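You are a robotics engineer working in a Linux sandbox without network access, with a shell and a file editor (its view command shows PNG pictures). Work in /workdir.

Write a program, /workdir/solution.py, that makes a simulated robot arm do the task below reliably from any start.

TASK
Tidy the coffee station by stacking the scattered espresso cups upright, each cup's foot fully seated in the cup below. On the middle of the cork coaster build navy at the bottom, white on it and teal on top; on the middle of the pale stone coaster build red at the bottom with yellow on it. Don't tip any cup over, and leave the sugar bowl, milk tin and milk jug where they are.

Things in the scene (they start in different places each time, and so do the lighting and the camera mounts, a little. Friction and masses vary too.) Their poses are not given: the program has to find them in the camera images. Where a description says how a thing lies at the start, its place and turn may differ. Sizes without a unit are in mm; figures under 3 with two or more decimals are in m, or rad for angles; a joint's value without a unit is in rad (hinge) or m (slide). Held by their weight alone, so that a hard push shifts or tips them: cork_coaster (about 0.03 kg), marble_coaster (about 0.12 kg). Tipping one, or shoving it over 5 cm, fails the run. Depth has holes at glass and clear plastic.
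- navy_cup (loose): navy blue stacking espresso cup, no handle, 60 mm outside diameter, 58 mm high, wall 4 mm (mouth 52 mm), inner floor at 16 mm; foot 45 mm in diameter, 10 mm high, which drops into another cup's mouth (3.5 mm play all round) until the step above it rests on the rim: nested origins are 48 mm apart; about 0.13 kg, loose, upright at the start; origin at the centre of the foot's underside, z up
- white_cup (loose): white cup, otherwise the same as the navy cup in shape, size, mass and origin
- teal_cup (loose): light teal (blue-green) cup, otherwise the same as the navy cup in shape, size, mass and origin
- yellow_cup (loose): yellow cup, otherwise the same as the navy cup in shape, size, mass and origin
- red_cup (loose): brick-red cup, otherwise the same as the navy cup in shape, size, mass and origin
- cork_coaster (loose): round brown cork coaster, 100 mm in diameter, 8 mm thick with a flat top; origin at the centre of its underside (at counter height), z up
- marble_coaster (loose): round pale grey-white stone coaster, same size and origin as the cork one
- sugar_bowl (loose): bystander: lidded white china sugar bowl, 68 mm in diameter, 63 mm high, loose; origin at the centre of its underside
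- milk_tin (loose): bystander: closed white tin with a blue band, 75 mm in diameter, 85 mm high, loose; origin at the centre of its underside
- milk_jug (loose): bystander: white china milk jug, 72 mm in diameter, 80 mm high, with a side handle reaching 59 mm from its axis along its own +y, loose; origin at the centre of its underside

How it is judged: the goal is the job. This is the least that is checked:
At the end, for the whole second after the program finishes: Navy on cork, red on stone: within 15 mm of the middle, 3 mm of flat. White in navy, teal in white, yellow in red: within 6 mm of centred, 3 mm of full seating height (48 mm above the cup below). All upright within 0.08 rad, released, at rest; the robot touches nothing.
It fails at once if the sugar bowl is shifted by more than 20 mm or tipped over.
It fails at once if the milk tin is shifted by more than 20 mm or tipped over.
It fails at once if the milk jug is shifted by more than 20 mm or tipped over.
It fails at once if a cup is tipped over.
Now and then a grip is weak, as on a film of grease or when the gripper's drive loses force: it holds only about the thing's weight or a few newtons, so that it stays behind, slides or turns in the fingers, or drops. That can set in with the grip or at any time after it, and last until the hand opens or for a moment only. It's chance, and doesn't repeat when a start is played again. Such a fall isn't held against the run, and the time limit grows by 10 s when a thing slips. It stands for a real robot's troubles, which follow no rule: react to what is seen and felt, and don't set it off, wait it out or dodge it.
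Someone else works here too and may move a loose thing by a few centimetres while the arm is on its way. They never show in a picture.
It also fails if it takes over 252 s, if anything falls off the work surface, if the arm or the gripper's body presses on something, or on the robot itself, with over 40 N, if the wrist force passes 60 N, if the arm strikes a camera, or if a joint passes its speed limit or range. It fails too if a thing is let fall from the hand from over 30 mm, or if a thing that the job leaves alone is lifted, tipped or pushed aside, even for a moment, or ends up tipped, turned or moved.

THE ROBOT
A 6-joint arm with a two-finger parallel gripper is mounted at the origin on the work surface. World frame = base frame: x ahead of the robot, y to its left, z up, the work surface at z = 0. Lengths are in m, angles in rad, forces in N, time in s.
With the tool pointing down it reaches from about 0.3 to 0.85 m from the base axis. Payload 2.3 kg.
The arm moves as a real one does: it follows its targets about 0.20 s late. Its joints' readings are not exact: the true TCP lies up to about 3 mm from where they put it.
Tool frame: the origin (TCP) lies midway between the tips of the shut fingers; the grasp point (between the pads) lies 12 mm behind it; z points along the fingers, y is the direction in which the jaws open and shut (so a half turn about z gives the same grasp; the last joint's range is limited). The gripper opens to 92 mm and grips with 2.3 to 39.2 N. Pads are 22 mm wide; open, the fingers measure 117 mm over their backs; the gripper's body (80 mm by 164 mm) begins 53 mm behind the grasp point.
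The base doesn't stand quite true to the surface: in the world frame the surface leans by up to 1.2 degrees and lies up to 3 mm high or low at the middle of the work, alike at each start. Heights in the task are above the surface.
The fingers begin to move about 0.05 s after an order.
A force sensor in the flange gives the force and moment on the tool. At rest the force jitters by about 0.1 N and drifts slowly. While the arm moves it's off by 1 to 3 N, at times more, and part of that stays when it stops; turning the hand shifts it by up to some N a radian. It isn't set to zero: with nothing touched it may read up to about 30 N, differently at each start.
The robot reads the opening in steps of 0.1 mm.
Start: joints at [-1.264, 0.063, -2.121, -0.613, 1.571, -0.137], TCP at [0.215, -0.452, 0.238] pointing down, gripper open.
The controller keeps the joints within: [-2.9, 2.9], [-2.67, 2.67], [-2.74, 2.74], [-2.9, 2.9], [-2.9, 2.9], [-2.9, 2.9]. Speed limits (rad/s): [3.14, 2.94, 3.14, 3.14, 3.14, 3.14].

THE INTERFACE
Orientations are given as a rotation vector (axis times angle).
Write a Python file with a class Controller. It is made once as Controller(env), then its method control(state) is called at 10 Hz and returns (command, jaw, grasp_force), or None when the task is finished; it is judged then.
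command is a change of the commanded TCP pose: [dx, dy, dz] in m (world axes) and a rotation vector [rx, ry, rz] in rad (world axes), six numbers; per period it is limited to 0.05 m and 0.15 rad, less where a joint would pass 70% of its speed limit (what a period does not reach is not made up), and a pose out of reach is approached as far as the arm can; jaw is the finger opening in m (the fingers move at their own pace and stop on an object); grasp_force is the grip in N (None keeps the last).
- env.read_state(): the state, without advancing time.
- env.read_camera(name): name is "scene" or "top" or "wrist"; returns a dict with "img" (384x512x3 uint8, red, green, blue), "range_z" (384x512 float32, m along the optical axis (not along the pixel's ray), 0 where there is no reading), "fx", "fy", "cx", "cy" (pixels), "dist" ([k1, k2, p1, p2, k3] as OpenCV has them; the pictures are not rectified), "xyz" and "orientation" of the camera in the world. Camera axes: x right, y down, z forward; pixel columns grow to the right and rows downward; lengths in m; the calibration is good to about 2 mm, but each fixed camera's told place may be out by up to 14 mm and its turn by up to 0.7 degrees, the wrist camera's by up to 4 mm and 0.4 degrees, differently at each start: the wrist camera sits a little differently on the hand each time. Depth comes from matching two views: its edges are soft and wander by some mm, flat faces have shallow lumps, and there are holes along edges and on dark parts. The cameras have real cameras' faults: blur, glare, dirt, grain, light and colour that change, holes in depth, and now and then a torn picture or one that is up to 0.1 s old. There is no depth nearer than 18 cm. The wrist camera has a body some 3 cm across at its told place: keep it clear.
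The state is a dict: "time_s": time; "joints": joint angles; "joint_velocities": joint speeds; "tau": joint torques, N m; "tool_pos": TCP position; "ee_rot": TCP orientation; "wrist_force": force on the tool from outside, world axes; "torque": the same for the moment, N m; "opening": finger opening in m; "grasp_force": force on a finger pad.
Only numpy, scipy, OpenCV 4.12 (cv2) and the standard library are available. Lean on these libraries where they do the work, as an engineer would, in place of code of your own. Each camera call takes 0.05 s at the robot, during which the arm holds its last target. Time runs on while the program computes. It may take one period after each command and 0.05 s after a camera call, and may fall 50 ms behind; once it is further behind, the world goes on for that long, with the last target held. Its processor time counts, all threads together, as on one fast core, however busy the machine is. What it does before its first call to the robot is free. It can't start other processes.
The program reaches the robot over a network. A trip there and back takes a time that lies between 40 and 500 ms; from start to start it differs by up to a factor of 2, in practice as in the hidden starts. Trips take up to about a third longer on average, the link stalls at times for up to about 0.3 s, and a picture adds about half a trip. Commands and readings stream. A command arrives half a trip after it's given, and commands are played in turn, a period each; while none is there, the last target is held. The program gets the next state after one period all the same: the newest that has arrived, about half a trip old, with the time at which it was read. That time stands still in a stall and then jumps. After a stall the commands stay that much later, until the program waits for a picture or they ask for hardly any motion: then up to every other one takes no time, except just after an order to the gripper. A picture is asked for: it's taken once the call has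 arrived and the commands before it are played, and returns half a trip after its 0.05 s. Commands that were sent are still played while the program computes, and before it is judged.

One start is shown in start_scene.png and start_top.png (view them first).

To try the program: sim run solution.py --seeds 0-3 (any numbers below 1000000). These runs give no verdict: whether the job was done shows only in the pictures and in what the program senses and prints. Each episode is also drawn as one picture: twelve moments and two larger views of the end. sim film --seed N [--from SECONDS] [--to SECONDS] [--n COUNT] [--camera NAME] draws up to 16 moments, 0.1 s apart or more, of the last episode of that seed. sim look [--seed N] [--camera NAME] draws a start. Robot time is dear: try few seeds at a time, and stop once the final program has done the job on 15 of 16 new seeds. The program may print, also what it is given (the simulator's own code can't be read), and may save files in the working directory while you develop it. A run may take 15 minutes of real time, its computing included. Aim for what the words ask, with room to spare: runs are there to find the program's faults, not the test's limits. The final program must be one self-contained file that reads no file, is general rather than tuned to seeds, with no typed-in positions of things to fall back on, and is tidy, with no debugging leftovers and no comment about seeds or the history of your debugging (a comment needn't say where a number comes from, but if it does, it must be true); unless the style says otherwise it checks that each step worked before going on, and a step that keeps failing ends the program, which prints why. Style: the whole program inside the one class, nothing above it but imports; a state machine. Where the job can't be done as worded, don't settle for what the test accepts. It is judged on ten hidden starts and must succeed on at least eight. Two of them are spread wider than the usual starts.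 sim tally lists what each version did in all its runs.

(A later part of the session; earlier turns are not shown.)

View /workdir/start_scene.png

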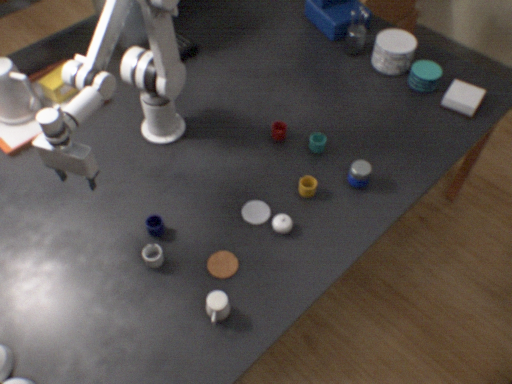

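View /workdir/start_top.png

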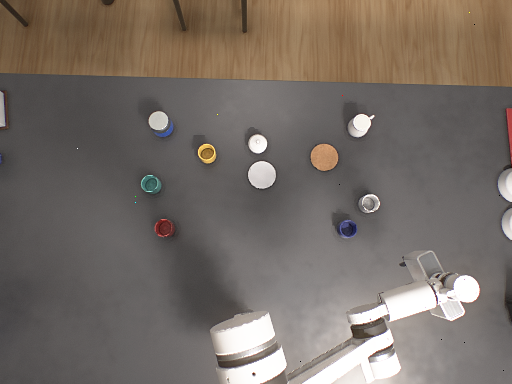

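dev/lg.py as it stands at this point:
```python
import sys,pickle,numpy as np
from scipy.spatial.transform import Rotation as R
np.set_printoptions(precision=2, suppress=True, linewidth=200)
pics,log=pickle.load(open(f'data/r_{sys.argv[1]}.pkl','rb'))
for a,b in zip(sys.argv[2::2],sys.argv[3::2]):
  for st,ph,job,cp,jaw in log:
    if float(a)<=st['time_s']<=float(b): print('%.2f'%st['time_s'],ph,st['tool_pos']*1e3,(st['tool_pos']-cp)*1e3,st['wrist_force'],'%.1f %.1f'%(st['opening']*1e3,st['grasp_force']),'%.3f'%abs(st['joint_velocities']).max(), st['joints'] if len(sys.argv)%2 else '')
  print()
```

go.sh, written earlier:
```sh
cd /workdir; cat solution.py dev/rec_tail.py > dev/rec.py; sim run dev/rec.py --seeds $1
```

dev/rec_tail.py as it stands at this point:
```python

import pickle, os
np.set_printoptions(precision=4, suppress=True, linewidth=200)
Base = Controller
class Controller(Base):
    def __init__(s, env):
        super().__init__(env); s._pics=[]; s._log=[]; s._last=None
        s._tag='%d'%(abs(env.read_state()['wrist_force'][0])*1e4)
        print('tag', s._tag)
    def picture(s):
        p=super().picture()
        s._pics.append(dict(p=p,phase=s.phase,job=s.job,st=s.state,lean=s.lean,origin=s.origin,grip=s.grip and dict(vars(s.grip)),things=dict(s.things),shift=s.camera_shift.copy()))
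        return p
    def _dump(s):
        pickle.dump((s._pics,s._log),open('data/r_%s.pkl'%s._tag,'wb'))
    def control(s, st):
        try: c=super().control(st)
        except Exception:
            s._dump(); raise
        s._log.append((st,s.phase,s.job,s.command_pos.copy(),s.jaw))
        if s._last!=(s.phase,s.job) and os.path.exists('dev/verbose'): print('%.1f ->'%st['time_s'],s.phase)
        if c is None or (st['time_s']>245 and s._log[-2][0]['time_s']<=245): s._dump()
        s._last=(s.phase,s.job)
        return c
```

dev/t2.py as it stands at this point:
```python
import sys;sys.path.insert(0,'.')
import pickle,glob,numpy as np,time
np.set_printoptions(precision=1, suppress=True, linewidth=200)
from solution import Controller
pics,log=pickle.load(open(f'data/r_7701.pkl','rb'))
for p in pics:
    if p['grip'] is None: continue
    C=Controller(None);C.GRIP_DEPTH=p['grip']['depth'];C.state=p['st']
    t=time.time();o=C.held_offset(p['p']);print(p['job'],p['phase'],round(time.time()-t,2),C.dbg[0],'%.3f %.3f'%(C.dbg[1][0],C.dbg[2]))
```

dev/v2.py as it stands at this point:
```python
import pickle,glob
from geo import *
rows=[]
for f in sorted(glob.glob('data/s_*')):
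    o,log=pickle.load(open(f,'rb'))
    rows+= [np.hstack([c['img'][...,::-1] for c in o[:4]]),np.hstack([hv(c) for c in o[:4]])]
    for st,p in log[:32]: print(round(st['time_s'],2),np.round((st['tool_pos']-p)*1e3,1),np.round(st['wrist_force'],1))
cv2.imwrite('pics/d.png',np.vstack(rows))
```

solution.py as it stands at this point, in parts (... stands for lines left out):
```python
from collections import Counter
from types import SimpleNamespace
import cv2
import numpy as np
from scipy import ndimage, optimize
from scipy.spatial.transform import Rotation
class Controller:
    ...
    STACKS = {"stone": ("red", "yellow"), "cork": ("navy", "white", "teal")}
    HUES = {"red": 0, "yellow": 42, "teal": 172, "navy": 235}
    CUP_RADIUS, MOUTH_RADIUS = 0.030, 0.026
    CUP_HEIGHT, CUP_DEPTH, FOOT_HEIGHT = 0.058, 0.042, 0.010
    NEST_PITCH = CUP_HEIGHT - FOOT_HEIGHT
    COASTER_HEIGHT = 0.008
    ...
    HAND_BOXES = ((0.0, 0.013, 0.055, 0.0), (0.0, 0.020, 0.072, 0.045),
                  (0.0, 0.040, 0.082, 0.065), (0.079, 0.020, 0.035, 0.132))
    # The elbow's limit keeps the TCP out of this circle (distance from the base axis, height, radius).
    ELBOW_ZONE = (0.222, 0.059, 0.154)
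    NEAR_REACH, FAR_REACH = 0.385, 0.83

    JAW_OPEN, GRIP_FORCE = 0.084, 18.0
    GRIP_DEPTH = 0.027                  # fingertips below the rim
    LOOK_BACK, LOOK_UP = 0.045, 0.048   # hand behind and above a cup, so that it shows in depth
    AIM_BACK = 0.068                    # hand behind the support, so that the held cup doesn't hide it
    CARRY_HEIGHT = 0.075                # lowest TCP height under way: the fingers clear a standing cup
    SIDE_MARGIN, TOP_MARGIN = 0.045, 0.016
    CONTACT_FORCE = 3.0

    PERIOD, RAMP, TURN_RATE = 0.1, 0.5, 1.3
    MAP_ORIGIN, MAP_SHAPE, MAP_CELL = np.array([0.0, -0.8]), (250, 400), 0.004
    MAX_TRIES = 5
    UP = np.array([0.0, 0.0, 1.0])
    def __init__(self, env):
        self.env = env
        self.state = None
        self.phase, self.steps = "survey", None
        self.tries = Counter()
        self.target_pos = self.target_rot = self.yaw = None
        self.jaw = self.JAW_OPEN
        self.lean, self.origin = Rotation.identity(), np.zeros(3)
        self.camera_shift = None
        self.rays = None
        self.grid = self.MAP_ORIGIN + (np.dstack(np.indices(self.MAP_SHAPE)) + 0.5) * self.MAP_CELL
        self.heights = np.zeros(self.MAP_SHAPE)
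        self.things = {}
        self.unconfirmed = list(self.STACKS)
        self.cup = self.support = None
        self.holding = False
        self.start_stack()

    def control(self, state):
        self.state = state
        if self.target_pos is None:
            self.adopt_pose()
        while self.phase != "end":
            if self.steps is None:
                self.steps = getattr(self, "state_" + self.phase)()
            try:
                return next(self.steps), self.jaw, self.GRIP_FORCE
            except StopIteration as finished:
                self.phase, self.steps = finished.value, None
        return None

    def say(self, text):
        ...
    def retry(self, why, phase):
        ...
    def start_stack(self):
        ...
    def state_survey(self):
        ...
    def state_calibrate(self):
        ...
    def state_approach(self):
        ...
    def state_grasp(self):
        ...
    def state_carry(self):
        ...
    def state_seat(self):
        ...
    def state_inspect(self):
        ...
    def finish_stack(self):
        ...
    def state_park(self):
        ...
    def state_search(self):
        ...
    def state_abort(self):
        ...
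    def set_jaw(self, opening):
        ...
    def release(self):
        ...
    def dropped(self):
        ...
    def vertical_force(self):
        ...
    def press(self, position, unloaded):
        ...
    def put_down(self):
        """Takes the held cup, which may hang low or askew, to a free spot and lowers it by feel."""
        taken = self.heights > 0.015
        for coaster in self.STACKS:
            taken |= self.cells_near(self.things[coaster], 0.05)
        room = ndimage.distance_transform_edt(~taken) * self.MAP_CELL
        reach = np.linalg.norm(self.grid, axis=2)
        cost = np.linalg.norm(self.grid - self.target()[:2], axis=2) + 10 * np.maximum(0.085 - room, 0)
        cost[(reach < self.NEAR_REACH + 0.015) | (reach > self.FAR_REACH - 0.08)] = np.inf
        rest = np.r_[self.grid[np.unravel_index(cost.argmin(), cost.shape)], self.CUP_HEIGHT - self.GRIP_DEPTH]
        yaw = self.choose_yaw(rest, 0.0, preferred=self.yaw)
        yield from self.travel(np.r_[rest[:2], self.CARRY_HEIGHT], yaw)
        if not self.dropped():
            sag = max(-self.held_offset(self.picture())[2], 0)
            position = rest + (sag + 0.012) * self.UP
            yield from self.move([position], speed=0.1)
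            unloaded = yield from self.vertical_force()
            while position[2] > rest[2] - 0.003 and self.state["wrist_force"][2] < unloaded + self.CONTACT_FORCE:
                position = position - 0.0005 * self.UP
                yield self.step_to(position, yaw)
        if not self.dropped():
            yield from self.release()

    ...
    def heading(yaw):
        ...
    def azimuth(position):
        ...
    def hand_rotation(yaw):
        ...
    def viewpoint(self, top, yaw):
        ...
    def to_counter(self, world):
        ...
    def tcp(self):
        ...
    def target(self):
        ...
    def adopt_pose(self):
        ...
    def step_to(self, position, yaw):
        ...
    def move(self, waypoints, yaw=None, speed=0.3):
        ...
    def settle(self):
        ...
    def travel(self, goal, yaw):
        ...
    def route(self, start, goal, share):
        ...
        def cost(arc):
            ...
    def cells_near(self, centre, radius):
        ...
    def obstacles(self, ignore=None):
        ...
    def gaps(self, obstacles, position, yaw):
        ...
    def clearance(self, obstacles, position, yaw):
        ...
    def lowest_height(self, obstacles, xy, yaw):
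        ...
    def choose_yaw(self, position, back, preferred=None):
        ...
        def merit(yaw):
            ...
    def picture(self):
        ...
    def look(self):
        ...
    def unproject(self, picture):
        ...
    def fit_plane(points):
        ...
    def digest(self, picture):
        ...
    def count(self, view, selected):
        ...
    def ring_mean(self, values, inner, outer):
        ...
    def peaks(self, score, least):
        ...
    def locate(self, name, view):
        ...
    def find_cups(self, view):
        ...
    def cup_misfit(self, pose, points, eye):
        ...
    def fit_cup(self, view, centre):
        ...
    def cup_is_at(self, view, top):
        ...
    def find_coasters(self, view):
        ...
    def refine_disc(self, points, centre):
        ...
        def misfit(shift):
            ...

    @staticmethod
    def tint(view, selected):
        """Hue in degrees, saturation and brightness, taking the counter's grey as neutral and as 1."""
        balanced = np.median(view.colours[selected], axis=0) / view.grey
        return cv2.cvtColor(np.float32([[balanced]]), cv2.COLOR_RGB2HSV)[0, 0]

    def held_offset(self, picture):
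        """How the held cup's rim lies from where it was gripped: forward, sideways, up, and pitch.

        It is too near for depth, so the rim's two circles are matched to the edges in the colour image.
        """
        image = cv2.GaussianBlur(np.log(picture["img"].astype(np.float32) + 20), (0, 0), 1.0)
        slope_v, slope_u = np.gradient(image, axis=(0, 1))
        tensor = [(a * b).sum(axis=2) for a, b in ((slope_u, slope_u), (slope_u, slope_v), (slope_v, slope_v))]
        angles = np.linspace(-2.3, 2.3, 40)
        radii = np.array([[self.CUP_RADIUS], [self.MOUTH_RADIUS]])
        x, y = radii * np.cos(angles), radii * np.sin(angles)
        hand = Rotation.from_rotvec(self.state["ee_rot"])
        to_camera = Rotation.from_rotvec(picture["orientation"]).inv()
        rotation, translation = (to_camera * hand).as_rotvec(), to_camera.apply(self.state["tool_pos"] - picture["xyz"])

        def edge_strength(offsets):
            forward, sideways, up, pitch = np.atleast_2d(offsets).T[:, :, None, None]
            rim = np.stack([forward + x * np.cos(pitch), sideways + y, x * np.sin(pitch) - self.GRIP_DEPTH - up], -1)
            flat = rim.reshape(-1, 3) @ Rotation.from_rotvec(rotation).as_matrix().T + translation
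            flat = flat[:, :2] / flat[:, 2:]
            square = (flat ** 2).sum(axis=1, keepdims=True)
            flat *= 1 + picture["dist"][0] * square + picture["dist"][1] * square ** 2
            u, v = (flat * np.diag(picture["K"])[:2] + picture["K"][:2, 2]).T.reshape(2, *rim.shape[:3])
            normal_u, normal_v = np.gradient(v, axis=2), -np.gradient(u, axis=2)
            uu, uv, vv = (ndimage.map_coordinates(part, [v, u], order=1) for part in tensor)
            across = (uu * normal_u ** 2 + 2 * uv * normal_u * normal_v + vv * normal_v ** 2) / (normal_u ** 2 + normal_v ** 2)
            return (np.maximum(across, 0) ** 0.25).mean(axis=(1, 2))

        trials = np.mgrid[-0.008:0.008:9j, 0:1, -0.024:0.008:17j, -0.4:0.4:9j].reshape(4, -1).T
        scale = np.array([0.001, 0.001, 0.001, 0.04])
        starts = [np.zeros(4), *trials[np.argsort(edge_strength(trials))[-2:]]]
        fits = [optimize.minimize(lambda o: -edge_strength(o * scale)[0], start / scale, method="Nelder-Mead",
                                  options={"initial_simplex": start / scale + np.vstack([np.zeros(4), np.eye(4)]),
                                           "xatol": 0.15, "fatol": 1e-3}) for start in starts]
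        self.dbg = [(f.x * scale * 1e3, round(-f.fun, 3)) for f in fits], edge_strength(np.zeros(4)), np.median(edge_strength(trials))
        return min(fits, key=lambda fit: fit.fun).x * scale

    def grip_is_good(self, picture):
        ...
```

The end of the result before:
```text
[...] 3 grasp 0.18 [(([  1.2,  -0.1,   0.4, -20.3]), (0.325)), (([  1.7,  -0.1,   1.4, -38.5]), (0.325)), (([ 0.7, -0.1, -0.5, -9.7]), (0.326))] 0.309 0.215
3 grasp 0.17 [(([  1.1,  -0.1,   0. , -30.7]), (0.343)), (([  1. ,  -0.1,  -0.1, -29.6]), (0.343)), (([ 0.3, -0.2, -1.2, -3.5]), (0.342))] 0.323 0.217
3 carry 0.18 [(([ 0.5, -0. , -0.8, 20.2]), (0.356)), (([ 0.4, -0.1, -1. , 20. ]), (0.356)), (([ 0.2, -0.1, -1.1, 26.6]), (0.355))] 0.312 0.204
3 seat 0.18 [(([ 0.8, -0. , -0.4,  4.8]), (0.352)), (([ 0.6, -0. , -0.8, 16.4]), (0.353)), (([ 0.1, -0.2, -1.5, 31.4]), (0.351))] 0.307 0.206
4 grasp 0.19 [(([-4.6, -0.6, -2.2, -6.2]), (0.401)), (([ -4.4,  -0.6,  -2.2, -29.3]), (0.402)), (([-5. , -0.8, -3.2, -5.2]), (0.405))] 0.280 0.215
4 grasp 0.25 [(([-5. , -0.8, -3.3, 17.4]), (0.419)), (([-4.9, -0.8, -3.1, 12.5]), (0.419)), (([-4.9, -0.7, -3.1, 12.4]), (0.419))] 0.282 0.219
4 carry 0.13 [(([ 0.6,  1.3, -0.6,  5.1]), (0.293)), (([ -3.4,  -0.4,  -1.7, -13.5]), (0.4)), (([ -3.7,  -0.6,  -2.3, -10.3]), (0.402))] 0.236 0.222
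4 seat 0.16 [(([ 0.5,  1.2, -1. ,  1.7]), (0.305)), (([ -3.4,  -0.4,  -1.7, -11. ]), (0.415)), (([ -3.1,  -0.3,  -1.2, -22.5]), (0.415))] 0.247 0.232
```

```bash
cd /workdir; python3 - <<'E'
s=open('solution.py').read()
i=s.index("    def held_offset")
s=s[:i]+'''    def held_shift(self, picture):
        """How far the held cup has slid down and turned in the fingers; (0, 0) unless it clearly has.

        It is too near for depth, so the rim's two circles are matched to the edges in the colour image.
        """
        sideways, slide, pitch = np.mgrid[-0.0006:0.0006:3j, -0.006:0.022:29j, -0.48:0.48:17j].reshape(3, -1, 1, 1)
        angles = np.linspace(-2.3, 2.3, 32)
        radii = np.array([[self.CUP_RADIUS], [self.MOUTH_RADIUS]])
        x, y, z = radii * np.cos(angles), radii * np.sin(angles), slide + self.PAD_CENTRE - self.GRIP_DEPTH
        rim = np.stack([x * np.cos(pitch) - z * np.sin(pitch), y + sideways,
                        x * np.sin(pitch) + z * np.cos(pitch) - self.PAD_CENTRE], axis=-1)
        to_camera = Rotation.from_rotvec(picture["orientation"]).inv()
        pixels = cv2.projectPoints(rim.reshape(-1, 3), (to_camera * Rotation.from_rotvec(self.state["ee_rot"])).as_rotvec(),
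                                   to_camera.apply(self.state["tool_pos"] - picture["xyz"]), picture["K"], picture["dist"])[0]
        u, v = pixels.reshape(-1, 2).T.reshape(2, *rim.shape[:3])
        normal = np.arctan2(-np.gradient(u, axis=2), np.gradient(v, axis=2))

        image = cv2.GaussianBlur(np.log(picture["img"].astype(np.float32) + 20), (0, 0), 1.0)
        across = 0
        for channel in cv2.split(image):
            slope_v, slope_u = (ndimage.map_coordinates(slope, [v, u], order=1) for slope in np.gradient(channel))
            across = across + (slope_u * np.cos(normal) + slope_v * np.sin(normal)) ** 2
        strength = (across ** 0.25).mean(axis=(1, 2))

        slide, pitch, best = slide.ravel(), pitch.ravel(), strength.argmax()
        unmoved = (abs(slide) < 0.0025) & (abs(pitch) < 0.07)
        self.say(f"   held {slide[best]*1e3:.0f} {pitch[best]:.2f} {sideways.ravel()[best]*1e3:.1f} ratio {strength[best] / strength[unmoved].max():.3f} contrast {strength[best] / np.median(strength):.2f}")
        return (slide[best], pitch[best]) if strength[best] > 1.05 * strength[unmoved].max() else (0, 0)

    def grip_is_good(self, picture):
        return not self.dropped() and self.held_shift(picture) == (0, 0)
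'''
s=s.replace("sag = max(-self.held_offset(self.picture())[2], 0)","sag = max(self.held_shift(self.picture())[0], 0)")
s=s.replace("    LOOK_BACK, LOOK_UP =","    PAD_CENTRE = 0.012                  # middle of the pads behind the fingertips\n    LOOK_BACK, LOOK_UP =")
open('solution.py','w').write(s)
s=open('dev/rec_tail.py').read()
s=s.replace("job=s.job","job=(s.cup,s.support)").replace("grip=s.grip and dict(vars(s.grip))","holding=s.holding").replace("s.camera_shift.copy()","s.camera_shift").replace("s.job","(s.cup,s.support)").replace("command_pos","target_pos")
s=s.replace("    def _dump","""    def locate(s,name,view):
        old=s.things.get(name); t=super().locate(name,view)
        if t is not None and old is not None and not (s.holding and name==s.cup) and np.linalg.norm(t.top-old)>0.011: s.say('   MOVED %s %s'%(name,np.round((t.top-old)*1e3)))
        return t
    def _dump""")
open('dev/rec_tail.py','w').write(s)
E
cat > dev/t2.py <<'E'
import sys;sys.path.insert(0,'.')
import pickle,glob,numpy as np,time
from solution import Controller
pics,log=pickle.load(open(f'data/r_7701.pkl','rb'))
for p in pics:
    if p['grip'] is None or p['job'] in(2,4): continue
    for d in(0,.006):
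        C=Controller(None);C.GRIP_DEPTH=p['grip']['depth']+d;C.state=p['st']
        t=time.time();o=C.held_shift(p['p'])
print(time.time()-t)
E
python3 dev/t2.py; sh dev/go.sh 2,4
```

```text
  33.4 s     held 2 -0.06 -0.6 ratio 1.000 contrast 1.57
  33.4 s     held 8 -0.06 -0.6 ratio 1.251 contrast 1.57
  35.2 s     held 2 -0.06 -0.6 ratio 1.000 contrast 1.60
  35.2 s     held 8 -0.06 -0.6 ratio 1.281 contrast 1.60
  39.3 s     held 2 -0.06 0.0 ratio 1.000 contrast 1.55
  39.3 s     held 8 -0.06 0.0 ratio 1.267 contrast 1.55
  43.5 s     held 2 -0.06 -0.6 ratio 1.000 contrast 1.48
  43.5 s     held 8 -0.06 -0.6 ratio 1.225 contrast 1.48
  65.4 s     held -1 0.00 0.6 ratio 1.000 contrast 1.41
  65.4 s     held 5 0.00 0.6 ratio 1.135 contrast 1.38
  68.9 s     held -0 0.00 0.0 ratio 1.000 contrast 1.43
  68.9 s     held 6 0.00 0.0 ratio 1.153 contrast 1.40
  74.6 s     held 1 -0.06 0.0 ratio 1.000 contrast 1.83
  74.6 s     held 7 -0.06 0.0 ratio 1.258 contrast 1.79
  78.8 s     held 1 -0.06 0.0 ratio 1.000 contrast 1.78
  78.8 s     held 7 -0.06 0.0 ratio 1.213 contrast 1.76
 139.1 s     held 1 0.00 0.0 ratio 1.000 contrast 1.56
 139.1 s     held 7 0.00 0.0 ratio 1.032 contrast 1.53
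 142.6 s     held 2 0.00 -0.6 ratio 1.000 contrast 1.61
 142.6 s     held 8 0.00 -0.6 ratio 1.048 contrast 1.58
 149.1 s     held 1 0.00 0.0 ratio 1.000 contrast 1.65
 149.1 s     held 7 0.00 0.0 ratio 1.242 contrast 1.60
 153.3 s     held 1 0.00 0.0 ratio 1.000 contrast 1.63
 153.3 s     held 7 0.00 0.0 ratio 1.235 contrast 1.57
0.0618138313293457
seed 2: ran (153.9 s, 2.25 s of it while the program computed)
  peaks (forces smoothed over 0.04 s; joint_speed as a share of its limit): {'wrist_N': 6.88, 'joint_speed': 0.52}; upsets: ['navy_cup was moved 19 mm at 55.3 s']
  printed:
    tag 2782
    0.0 -> survey
    14.6 -> calibrate
    25.4 -> approach
    30.0 -> grasp
      32.5 s     at 7100 1.00
      37.2 s     held 3 -0.06 -0.6 ratio 1.005 contrast 1.46
    37.2 -> carry
      41.6 s     held 1 -0.06 -0.6 ratio 1.000 contrast 1.54
    41.6 -> seat
      46.7 s     press 4.2
    47.7 -> inspect
      49.4 s  red cup: rim at 66.0 mm, 0.3 mm off the middle, tilt 0.004
    49.4 -> approach
    53.5 -> grasp
      56.1 s     at 7059 1.00
      60.9 s     held 1 0.00 -0.6 ratio 1.000 contrast 1.81
    60.9 -> carry
      64.7 s     held 3 -0.06 0.0 ratio 1.013 contrast 1.78
    64.7 -> seat
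      69.5 s     press 0.2
      71.6 s     press 8.0
    72.7 -> inspect
      74.4 s  yellow cup: rim at 113.9 mm, 1.7 mm off the middle, tilt 0.002
    74.4 -> approach
      77.9 s     MOVED navy [16. -6. -1.]
      77.9 s  navy cup has moved
    79.8 -> grasp
      82.3 s     at 7150 1.00
      86.8 s     held 2 -0.06 -0.6 ratio 1.000 contrast 1.62
    86.8 -> carry
      91.1 s     held 3 -0.06 -0.6 ratio 1.009 contrast 1.60
    91.1 -> seat
      95.9 s     press 5.4
    97.1 -> inspect
      98.7 s  navy cup: rim at 65.9 mm, 0.7 mm off the middle, tilt 0.003
    98.7 -> approach
    102.5 -> grasp
     105.1 s     at 7195 1.00
     109.6 s     held 1 0.00 -0.6 ratio 1.000 contrast 1.73
    109.6 -> carry
     114.3 s     held 2 0.00 0.0 ratio 1.000 contrast 1.75
    114.3 -> seat
     119.4 s     press 0.0
     121.4 s     press 5.8
    122.4 -> inspect
     124.1 s  white cup: rim at 113.9 mm, 1.4 mm off the middle, tilt 0.002
    124.1 -> approach
    127.2 -> grasp
     129.8 s     at 7158 1.00
     134.7 s     held 1 0.00 -0.6 ratio 1.000 contrast 1.73
    134.7 -> carry
     139.0 s     held 2 0.00 0.0 ratio 1.000 contrast 1.80
    139.0 -> seat
     143.8 s     press -0.3
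     145.8 s     press 5.8
    146.8 -> inspect
     148.5 s  teal cup: rim at 162.0 mm, 1.9 mm off the middle, tilt 0.001
     151.6 s  yellow cup: rim at 113.9 mm, 1.4 mm off the middle, tilt 0.004
     151.6 s  both stacks are built
    151.6 -> end
seed 4: ran (139.23 s, 1.33 s of it while the program computed)
  peaks (forces smoothed over 0.04 s; joint_speed as a share of its limit): {'wrist_N': 8.01, 'joint_speed': 0.41}
  printed:
    tag 81701
    0.0 -> survey
    13.8 -> calibrate
    21.6 -> approach
    24.8 -> grasp
      27.1 s     at 6061 1.00
      31.4 s     held 2 -0.06 0.0 ratio 1.000 contrast 1.65
    31.4 -> carry
      37.6 s     held 2 -0.06 0.6 ratio 1.000 contrast 1.46
    37.6 -> seat
      42.5 s     press 9.2
    43.4 -> inspect
      45.0 s  red cup: rim at 66.0 mm, 1.3 mm off the middle, tilt 0.002
    45.0 -> approach
    48.3 -> grasp
      50.7 s     at 7082 1.00
      55.1 s     held 1 0.00 0.0 ratio 1.000 contrast 1.50
    55.1 -> carry
      59.1 s     held 2 0.00 0.6 ratio 1.000 contrast 1.58
    59.1 -> seat
      63.7 s     press 0.4
      65.7 s     press 9.4
    66.6 -> inspect
      68.2 s  yellow cup: rim at 114.0 mm, 2.0 mm off the middle, tilt 0.003
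    68.2 -> approach
    70.7 -> grasp
      73.3 s     at 4113 1.00
      77.7 s     held 1 -0.06 0.0 ratio 1.000 contrast 1.69
    77.7 -> carry
      81.3 s     held 3 -0.06 -0.6 ratio 1.038 contrast 1.63
    81.3 -> seat
      86.0 s     press 7.2
    86.9 -> inspect
      88.5 s  navy cup: rim at 66.0 mm, 0.9 mm off the middle, tilt 0.002
    88.5 -> approach
    92.2 -> grasp
      94.5 s     at 7114 1.00
      98.7 s     held 1 0.00 0.0 ratio 1.000 contrast 1.53
    98.7 -> carry
     102.3 s     held 2 0.00 -0.6 ratio 1.000 contrast 1.85
    102.3 -> seat
     106.8 s     press 0.1
     108.5 s     press 6.5
    109.7 -> inspect
     111.3 s  white cup: rim at 114.0 mm, 1.5 mm off the middle, tilt 0.003
    111.3 -> approach
    114.0 -> grasp
     116.4 s     at 7181 1.00
     120.8 s     held 2 -0.06 0.0 ratio 1.000 contrast 1.73
    120.8 -> carry
     125.1 s     held 2 0.00 0.6 ratio 1.000 contrast 1.76
    125.1 -> seat
     129.5 s     press 0.1
     131.5 s     press 6.8
    132.4 -> inspect
     134.1 s  teal cup: rim at 162.1 mm, 2.4 mm off the middle, tilt 0.003
     137.1 s  yellow cup: rim at 114.0 mm, 1.9 mm off the middle, tilt 0.004
     137.1 s  both stacks are built
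    137.1 -> end
seed 2 drawn, picture: /workdir/pics/film_11_2.png
seed 4 drawn, picture: /workdir/pics/film_11_4.png
2 run
```

```bash
cd /workdir; rm dev/verbose; sed -i 's/unmoved = (abs(slide) < 0.0025)/unmoved = (abs(slide) < 0.0035)/' solution.py; sh dev/go.sh 5-10 > dev/o1.txt; grep -v -e ' at [0-9]* 1.00' -e 'ratio 1.000' -e 'drawn' dev/o1.txt
```

```text
seed 5: ran (127.68 s, 2.52 s of it while the program computed)
  peaks (forces smoothed over 0.04 s; joint_speed as a share of its limit): {'wrist_N': 6.51, 'joint_speed': 0.43}
  printed:
    tag 11888
      37.0 s     press 7.1
      39.2 s  red cup: rim at 66.1 mm, 0.8 mm off the middle, tilt 0.003
      58.3 s     press -0.0
      60.2 s     press 8.0
      62.6 s  yellow cup: rim at 114.1 mm, 1.2 mm off the middle, tilt 0.001
      79.5 s     press 7.7
      81.7 s  navy cup: rim at 66.0 mm, 0.8 mm off the middle, tilt 0.003
      99.1 s     press -0.2
     101.1 s     press 7.3
     103.4 s  white cup: rim at 114.2 mm, 1.3 mm off the middle, tilt 0.002
     119.2 s     press -1.0
     121.2 s     press 6.5
     123.5 s  teal cup: rim at 162.3 mm, 0.9 mm off the middle, tilt 0.003
     125.6 s  yellow cup: rim at 114.1 mm, 1.2 mm off the middle, tilt 0.002
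     125.6 s  both stacks are built
seed 6: ran (150.71 s, 2.2 s of it while the program computed)
  peaks (forces smoothed over 0.04 s; joint_speed as a share of its limit): {'wrist_N': 6.94, 'joint_speed': 0.4}
  printed:
    tag 30560
      32.4 s     held 14 -0.12 0.6 ratio 1.146 contrast 1.21
      35.4 s  red cup slipped on lifting
      52.3 s     press 7.8
      54.7 s  red cup: rim at 66.0 mm, 1.2 mm off the middle, tilt 0.002
      73.8 s     press 0.6
      75.8 s     press 7.3
      78.2 s  yellow cup: rim at 114.0 mm, 1.9 mm off the middle, tilt 0.003
      97.0 s     press 7.0
      99.5 s  navy cup: rim at 66.0 mm, 1.1 mm off the middle, tilt 0.003
     115.9 s     press 0.4
     117.9 s     press 7.5
     120.4 s  white cup: rim at 114.0 mm, 1.4 mm off the middle, tilt 0.002
     141.1 s     press -0.2
     143.1 s     press 6.6
     145.4 s  teal cup: rim at 162.2 mm, 2.2 mm off the middle, tilt 0.000
     148.6 s  yellow cup: rim at 114.0 mm, 1.9 mm off the middle, tilt 0.001
     148.6 s  both stacks are built
seed 7: ran (135.05 s, 2.26 s of it while the program computed)
  peaks (forces smoothed over 0.04 s; joint_speed as a share of its limit): {'wrist_N': 6.46, 'joint_speed': 0.4}
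  printed:
    tag 18623
      40.5 s     press 7.5
      43.0 s  red cup: rim at 65.9 mm, 1.2 mm off the middle, tilt 0.000
      61.8 s     press -0.3
      63.8 s     press 8.0
      66.3 s  yellow cup: rim at 113.8 mm, 1.9 mm off the middle, tilt 0.002
      84.0 s     press 6.7
      86.4 s  navy cup: rim at 65.9 mm, 0.9 mm off the middle, tilt 0.001
     103.1 s     press 0.7
     105.1 s     press 7.0
     107.7 s  white cup: rim at 113.7 mm, 1.2 mm off the middle, tilt 0.000
     117.0 s     held 4 -0.06 -0.6 ratio 1.002 contrast 1.68
     125.2 s     press 0.4
     127.2 s     press 5.9
     129.5 s  teal cup: rim at 161.8 mm, 2.2 mm off the middle, tilt 0.004
     132.9 s  yellow cup: rim at 113.8 mm, 1.8 mm off the middle, tilt 0.006
     132.9 s  both stacks are built
seed 8: ran (162.86 s, 2.52 s of it while the program computed)
  peaks (forces smoothed over 0.04 s; joint_speed as a share of its limit): {'wrist_N': 13.36, 'joint_speed': 0.42}; upsets: ['navy_cup was moved 16 mm at 75.9 s']
  printed:
    tag 2844
      35.5 s     held 13 -0.06 0.0 ratio 1.221 contrast 1.25
      38.5 s  red cup slipped on lifting
      60.0 s  the arm stopped 2.5 mm short of its target
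      60.3 s     press 14.0
      64.1 s  the arm stopped 2.3 mm short of its target
      64.1 s  red cup: rim at 66.0 mm, 1.8 mm off the middle, tilt 0.004
      82.2 s     press -0.0
      84.3 s     press 8.4
      86.8 s  yellow cup: rim at 114.0 mm, 2.8 mm off the middle, tilt 0.001
      89.5 s     MOVED navy [10. 14. -1.]
      89.5 s  navy cup has moved
     108.7 s     press 7.8
     111.1 s  navy cup: rim at 65.9 mm, 0.8 mm off the middle, tilt 0.003
     131.2 s     press -0.3
     133.2 s     press 7.6
     135.7 s  white cup: rim at 114.0 mm, 1.8 mm off the middle, tilt 0.004
     153.4 s     press 0.6
     155.4 s     press 7.9
     158.0 s  teal cup: rim at 162.1 mm, 2.3 mm off the middle, tilt 0.001
     160.5 s  yellow cup: rim at 114.0 mm, 3.0 mm off the middle, tilt 0.002
     160.5 s  both stacks are built
seed 9: stopped at 191.09 s: the program stopped with an error, or used up its computing time (191.09 s, 3.19 s of it while the program computed)
  peaks (forces smoothed over 0.04 s; joint_speed as a share of its limit): {'wrist_N': 12.59, 'joint_speed': 0.45}; upsets: ['navy_cup was moved 22 mm at 33.3 s']
  printed:
    Traceback (most recent call last):
      File "/workdir/dev/rec.py", line 742, in control
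        if c is None or (st['time_s']>245 and s._log[-2][0]['time_s']<=245): s._dump()
                                                                             ~~~~~~~^^
      File "/workdir/dev/rec.py", line 735, in _dump
        pickle.dump((s._pics,s._log),open('data/r_%s.pkl'%s._tag,'wb'))
        ~~~~~~~~~~~^^^^^^^^^^^^^^^^^^^^^^^^^^^^^^^^^^^^^^^^^^^^^^^^^^^^
    OSError: [Errno 27] File too large
    tag 32677
      41.0 s     press 7.1
      43.3 s  red cup: rim at 65.9 mm, 0.7 mm off the middle, tilt 0.001
      58.4 s     press 0.7
      60.4 s     press 6.6
      62.7 s  yellow cup: rim at 113.9 mm, 1.1 mm off the middle, tilt 0.001
      65.8 s     MOVED navy [-19. -13.  -1.]
      65.8 s  navy cup has moved
      82.5 s     press 8.6
      84.8 s  navy cup: rim at 65.9 mm, 0.8 mm off the middle, tilt 0.002
      99.8 s  navy support not where it was
     104.9 s  navy support not where it was
     123.7 s     MOVED white [  5. 150.   7.]
     123.7 s  white cup has moved
     127.7 s     MOVED white [  -5. -150.   -8.]
     127.7 s  white cup has moved
     143.1 s  navy support not where it was
     148.2 s  navy support not where it was
     177.0 s  navy support not where it was
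     177.0 s  giving up: 'carry' keeps failing for the white cup (navy support not where it was)
seed 10: ran (129.82 s, 1.48 s of it while the program computed)
  peaks (forces smoothed over 0.04 s; joint_speed as a share of its limit): {'wrist_N': 7.71, 'joint_speed': 0.43}
  printed:
    tag 24504
      37.9 s     press 6.8
      40.2 s  red cup: rim at 65.9 mm, 1.2 mm off the middle, tilt 0.001
      56.8 s     press -0.4
      58.8 s     press 7.0
      61.1 s  yellow cup: rim at 113.8 mm, 1.4 mm off the middle, tilt 0.001
      78.7 s     press 8.7
      80.9 s  navy cup: rim at 65.9 mm, 0.9 mm off the middle, tilt 0.001
      99.6 s     press -0.5
     101.6 s     press 6.9
     103.9 s  white cup: rim at 113.9 mm, 1.4 mm off the middle, tilt 0.002
     121.0 s     press 0.1
     123.0 s     press 6.2
     125.3 s  teal cup: rim at 161.9 mm, 2.5 mm off the middle, tilt 0.002
     127.9 s  yellow cup: rim at 113.8 mm, 1.3 mm off the middle, tilt 0.004
     127.9 s  both stacks are built
6 run
```

```bash
cd /workdir; ls -la data | tail -12; sim film --seed 9 --from 84 --to 130 --n 12 --camera wrist; cat > dev/t3.py <<'E'
import sys;sys.path.insert(0,'.')
import pickle,glob,numpy as np,collections
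from solution import Controller
np.set_printoptions(precision=2, suppress=True, linewidth=200)
S=collections.defaultdict(list)
for f in glob.glob('data/r_*.pkl'):
    try: pics,log=pickle.load(open(f,'rb'))
    except Exception: continue
    for p in pics:
        C=Controller(None);C.lean=pics[-1]['lean'];C.origin=pics[-1]['origin']
        v=C.digest(p['p'])
        for t in C.find_cups(v)+C.find_coasters(v):
            h=t.hsv; S[t.name].append([(h[0]+60)%360-60,h[1],h[2],t.quality])
for k,v in S.items(): print(k,len(v),np.percentile(v,[0,2,50,98,100],axis=0).T.tolist().__repr__()[:0],*np.percentile(v,[0,2,50,98,100],axis=0).T)
E
python3 dev/t3.py;  python3 dev/lg.py 2844 54 61 j | awk 'NR%3==0'
```

```text
-rw-r--r-- 1 agent agent  4130613 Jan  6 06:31 p_5.pkl
-rw-r--r-- 1 agent agent 47442157 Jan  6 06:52 r_11888.pkl
-rw-r--r-- 1 agent agent 47469449 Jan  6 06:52 r_18623.pkl
-rw-r--r-- 1 agent agent 47462570 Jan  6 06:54 r_24504.pkl
-rw-r--r-- 1 agent agent 48919569 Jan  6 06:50 r_2782.pkl
-rw-r--r-- 1 agent agent 53099662 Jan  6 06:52 r_2844.pkl
-rw-r--r-- 1 agent agent 51678844 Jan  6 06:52 r_30560.pkl
-rw-r--r-- 1 agent agent 67108864 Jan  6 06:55 r_32677.pkl
-rw-r--r-- 1 agent agent 60190642 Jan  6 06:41 r_7701.pkl
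-rw-r--r-- 1 agent agent 47488601 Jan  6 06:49 r_81701.pkl
-rw-r--r-- 1 agent agent  6992444 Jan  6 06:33 s_26009.pkl
-rw-r--r-- 1 agent agent  6992444 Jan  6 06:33 s_26279.pkl
picture: /workdir/pics/part_0_9.png
red 80  [-20.42 -11.49   0.86   3.47   3.66] [0.42 0.44 0.57 0.72 0.74] [0.83 0.84 1.53 1.89 1.94] [0.55 0.62 0.98 1.   1.  ]
stone 98  [-30.63 -21.66 195.72 259.34 281.34] [0.01 0.01 0.05 0.17 0.19] [1.24 1.4  2.29 3.04 3.18] [0.8  0.83 1.27 1.98 1.99]
cork 107  [23.36 25.03 30.61 44.08 55.78] [0.29 0.32 0.42 0.49 0.51] [1.07 1.23 1.92 2.58 2.71] [0.81 0.85 1.38 1.97 1.99]
yellow 69  [28.98 36.09 41.38 47.6  50.6 ] [0.35 0.46 0.58 0.73 0.8 ] [1.21 1.25 2.04 2.5  2.5 ] [0.52 0.54 0.94 1.   1.  ]
navy 53  [218.18 223.14 235.36 246.99 257.52] [0.32 0.33 0.4  0.63 0.69] [0.44 0.57 1.1  1.5  1.52] [0.52 0.57 0.98 1.   1.  ]
teal 68  [163.35 164.27 174.35 183.86 193.36] [0.33 0.34 0.4  0.53 0.54] [0.87 0.97 1.55 1.99 2.07] [0.55 0.6  0.94 0.99 1.  ]
white 62  [-46.37 -39.35  65.34 217.25 257.39] [0.   0.   0.04 0.19 0.2 ] [1.21 1.23 2.12 2.72 2.78] [0.55 0.57 0.94 0.99 0.99]
55.06 seat [340.31 181.12  71.23] [-22.23   0.78  -0.17] [ 5.7  -0.74  4.01] 58.4 18.0 0.001 [ 0.32  0.44 -2.67 -1.55  1.56  0.42]
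55.37 seat [340.56 181.2   71.24] [-55.41   2.28  -0.69] [ 5.42 -0.55  4.79] 58.4 18.0 0.040 [ 0.32  0.44 -2.67 -1.55  1.56  0.42]
55.66 seat [353.61 180.9   71.91] [-54.76   2.7   18.89] [ 5.39 -0.79  4.41] 58.4 18.0 0.208 [ 0.31  0.44 -2.63 -1.52  1.56  0.41]
55.97 seat [384.44 179.33  72.06] [-24.15   1.26  32.42] [ 5.5  -0.58  3.97] 58.4 18.0 0.308 [ 0.28  0.46 -2.55 -1.45  1.56  0.38]
56.26 seat [407.69 178.45  64.14] [-0.9   0.39 24.5 ] [ 5.82 -0.17  5.72] 58.4 18.0 0.381 [ 0.27  0.51 -2.49 -1.44  1.56  0.36]
56.55 seat [407.4  177.58  42.57] [-1.18 -0.48  2.93] [5.47 0.45 4.16] 58.4 18.0 0.168 [ 0.26  0.6  -2.48 -1.51  1.56  0.36]
56.84 seat [408.89 177.98  40.71] [ 0.3  -0.08  1.07] [ 6.05 -0.69  4.31] 58.4 18.0 0.013 [ 0.26  0.61 -2.48 -1.53  1.56  0.36]
57.17 seat [408.7  177.93  40.04] [ 0.11 -0.13  0.65] [ 5.56 -0.96  4.33] 58.4 18.0 0.003 [ 0.26  0.61 -2.48 -1.54  1.56  0.36]
57.46 seat [408.62 177.92  39.87] [-0.   -0.12  2.73] [ 5.8  -0.87  3.88] 58.4 18.0 0.001 [ 0.26  0.61 -2.48 -1.54  1.56  0.36]
57.77 seat [408.65 177.86  39.78] [-0.01 -0.16  4.89] [ 5.5  -0.61  4.48] 58.4 18.0 0.008 [ 0.26  0.61 -2.48 -1.54  1.56  0.36]
58.06 seat [408.78 177.85  38.34] [ 0.11 -0.17  3.69] [ 5.42 -0.93  4.58] 58.4 18.0 0.038 [ 0.26  0.62 -2.48 -1.54  1.56  0.36]
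58.36 seat [409.46 178.04  36.53] [0.79 0.02 1.88] [ 3.31 -1.43 14.24] 58.4 18.0 0.035 [ 0.26  0.63 -2.48 -1.55  1.56  0.36]
58.65 seat [410.27 178.24  36.49] [1.61 0.23 1.84] [ 2.34 -0.8  18.19] 58.4 18.0 0.004 [ 0.26  0.63 -2.48 -1.56  1.56  0.36]
58.96 seat [410.3  178.24  36.49] [1.64 0.23 1.84] [ 2.24 -1.22 18.69] 58.4 18.0 0.005 [ 0.26  0.64 -2.48 -1.56  1.56  0.36]
59.27 seat [410.3  178.24  36.48] [1.63 0.23 1.84] [ 2.61 -1.16 18.36] 58.4 18.0 0.002 [ 0.26  0.64 -2.48 -1.56  1.56  0.36]
59.56 seat [410.3  178.24  36.49] [1.64 0.23 1.84] [ 2.63 -1.04 18.45] 58.4 18.0 0.001 [ 0.26  0.64 -2.48 -1.56  1.56  0.36]
59.86 seat [410.3  178.24  36.48] [1.63 0.23 1.83] [ 2.54 -1.41 18.31] 58.4 18.0 0.001 [ 0.26  0.64 -2.48 -1.56  1.56  0.36]
60.16 seat [410.3  178.24  36.48] [-0.   -0.   -0.01] [ 2.54 -1.32 18.51] 58.4 18.0 0.002 [ 0.26  0.64 -2.48 -1.56  1.56  0.36]
60.43 seat [410.3  178.25  36.49] [0. 0. 0.] [ 2.47 -1.39 18.46] 58.4 18.0 0.002 [ 0.26  0.64 -2.48 -1.56  1.56  0.36]
60.76 seat [410.08 178.2   36.25] [-0.22 -0.04 -0.24] [ 4.61 -0.71  5.2 ] 59.3 0.0 0.010 [ 0.26  0.64 -2.48 -1.56  1.56  0.36]
```

View /workdir/pics/part_0_9.png

```bash
cd /workdir; cat > dev/salvage.py <<'E'
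import sys;sys.path.insert(0,'.')
import pickle,numpy as np,cv2
from solution import Controller
u=pickle._Unpickler(open('data/r_32677.pkl','rb'))
try:u.load()
except Exception as e:print(repr(e))
pics=[v for v in u.memo.values() if isinstance(v,dict) and 'phase' in v and 'p' in v]
pickle.dump((pics,[]),open('data/r_32677.pkl','wb'))
ims=[]
for p in pics:
    if 84<p['st']['time_s']<130:
        C=Controller(None);C.lean=p['lean'];C.origin=p['origin'];v=C.digest(p['p'])
        print(round(p['st']['time_s'],1),p['phase'],v.grey,[(t.name,t.top.round(3),np.round(t.hsv,2)) for t in C.find_cups(v)])
        ims.append(p['p']['img'][...,::-1])
cv2.imwrite('pics/d.png',np.vstack([np.hstack(ims[i:i+4]) for i in (0,4,8)]))
E
python3 dev/salvage.py
```

View /workdir/pics/d.png

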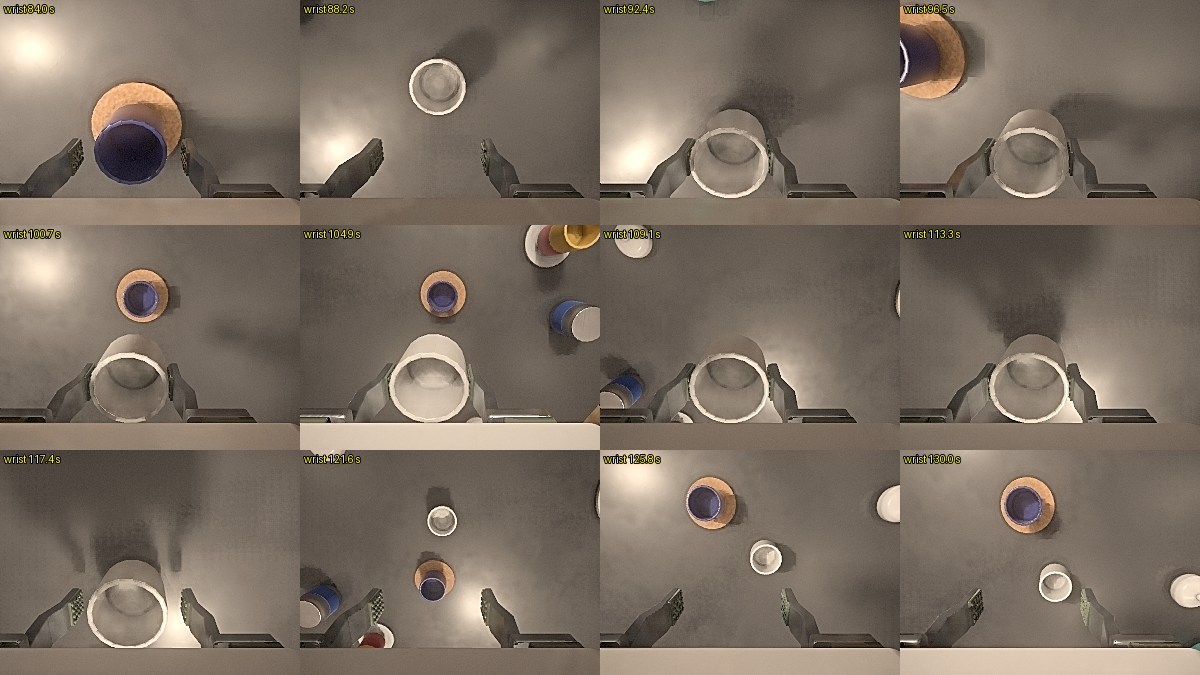

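```text
EOFError()
84.8 inspect [118. 104.  98.] [('navy', array([0.415, 0.256, 0.064]), array([235.09,   0.33,   1.23], dtype=float32))]
87.7 approach [103.  91.  86.] [('white', array([ 0.509, -0.168,  0.059]), array([48.56,  0.08,  2.1 ], dtype=float32))]
89.7 grasp [103.  92.  87.] [('white', array([ 0.509, -0.168,  0.059]), array([39.24,  0.07,  1.59], dtype=float32))]
93.7 grasp [106.  94.  90.] []
97.5 carry [110.  98.  91.] [('white', array([0.415, 0.256, 0.064]), array([240.13,   0.32,   1.33], dtype=float32))]
99.8 carry [106.  93.  87.] [('navy', array([0.415, 0.256, 0.064]), array([241.97,   0.29,   1.26], dtype=float32))]
102.9 carry [98. 86. 80.] [('white', array([0.415, 0.256, 0.065]), array([242.25,   0.26,   1.32], dtype=float32))]
104.9 carry [98. 85. 79.] [('white', array([0.415, 0.256, 0.065]), array([237.2 ,   0.28,   1.33], dtype=float32)), ('yellow', array([0.558, 0.453, 0.112]), array([34.33,  0.59,  1.65], dtype=float32))]
109.8 park [102.  90.  85.] []
120.9 search [92. 80. 76.] [('white', array([0.411, 0.106, 0.057]), array([66.2 ,  0.08,  2.4 ], dtype=float32)), ('white', array([0.415, 0.256, 0.064]), array([223.49,   0.27,   1.45], dtype=float32))]
123.7 approach [101.  90.  84.] [('white', array([0.411, 0.107, 0.057]), array([6.939e+01, 5.000e-02, 2.370e+00], dtype=float32)), ('white', array([0.415, 0.256, 0.064]), array([221.04,   0.31,   1.51], dtype=float32))]
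127.7 approach [108.  95.  89.] [('white', array([0.411, 0.106, 0.057]), array([7.944e+01, 5.000e-02, 2.240e+00], dtype=float32)), ('white', array([0.411, 0.106, 0.057]), array([7.944e+01, 5.000e-02, 2.240e+00], dtype=float32)), ('navy', array([0.415, 0.256, 0.064]), array([238.85,   0.29,   1.27], dtype=float32)), ('yellow', array([0.558, 0.452, 0.111]), array([35.63,  0.59,  1.73], dtype=float32)), ('yellow', array([0.558, 0.453, 0.111]), array([35.93,  0.59,  1.74], dtype=float32))]
```

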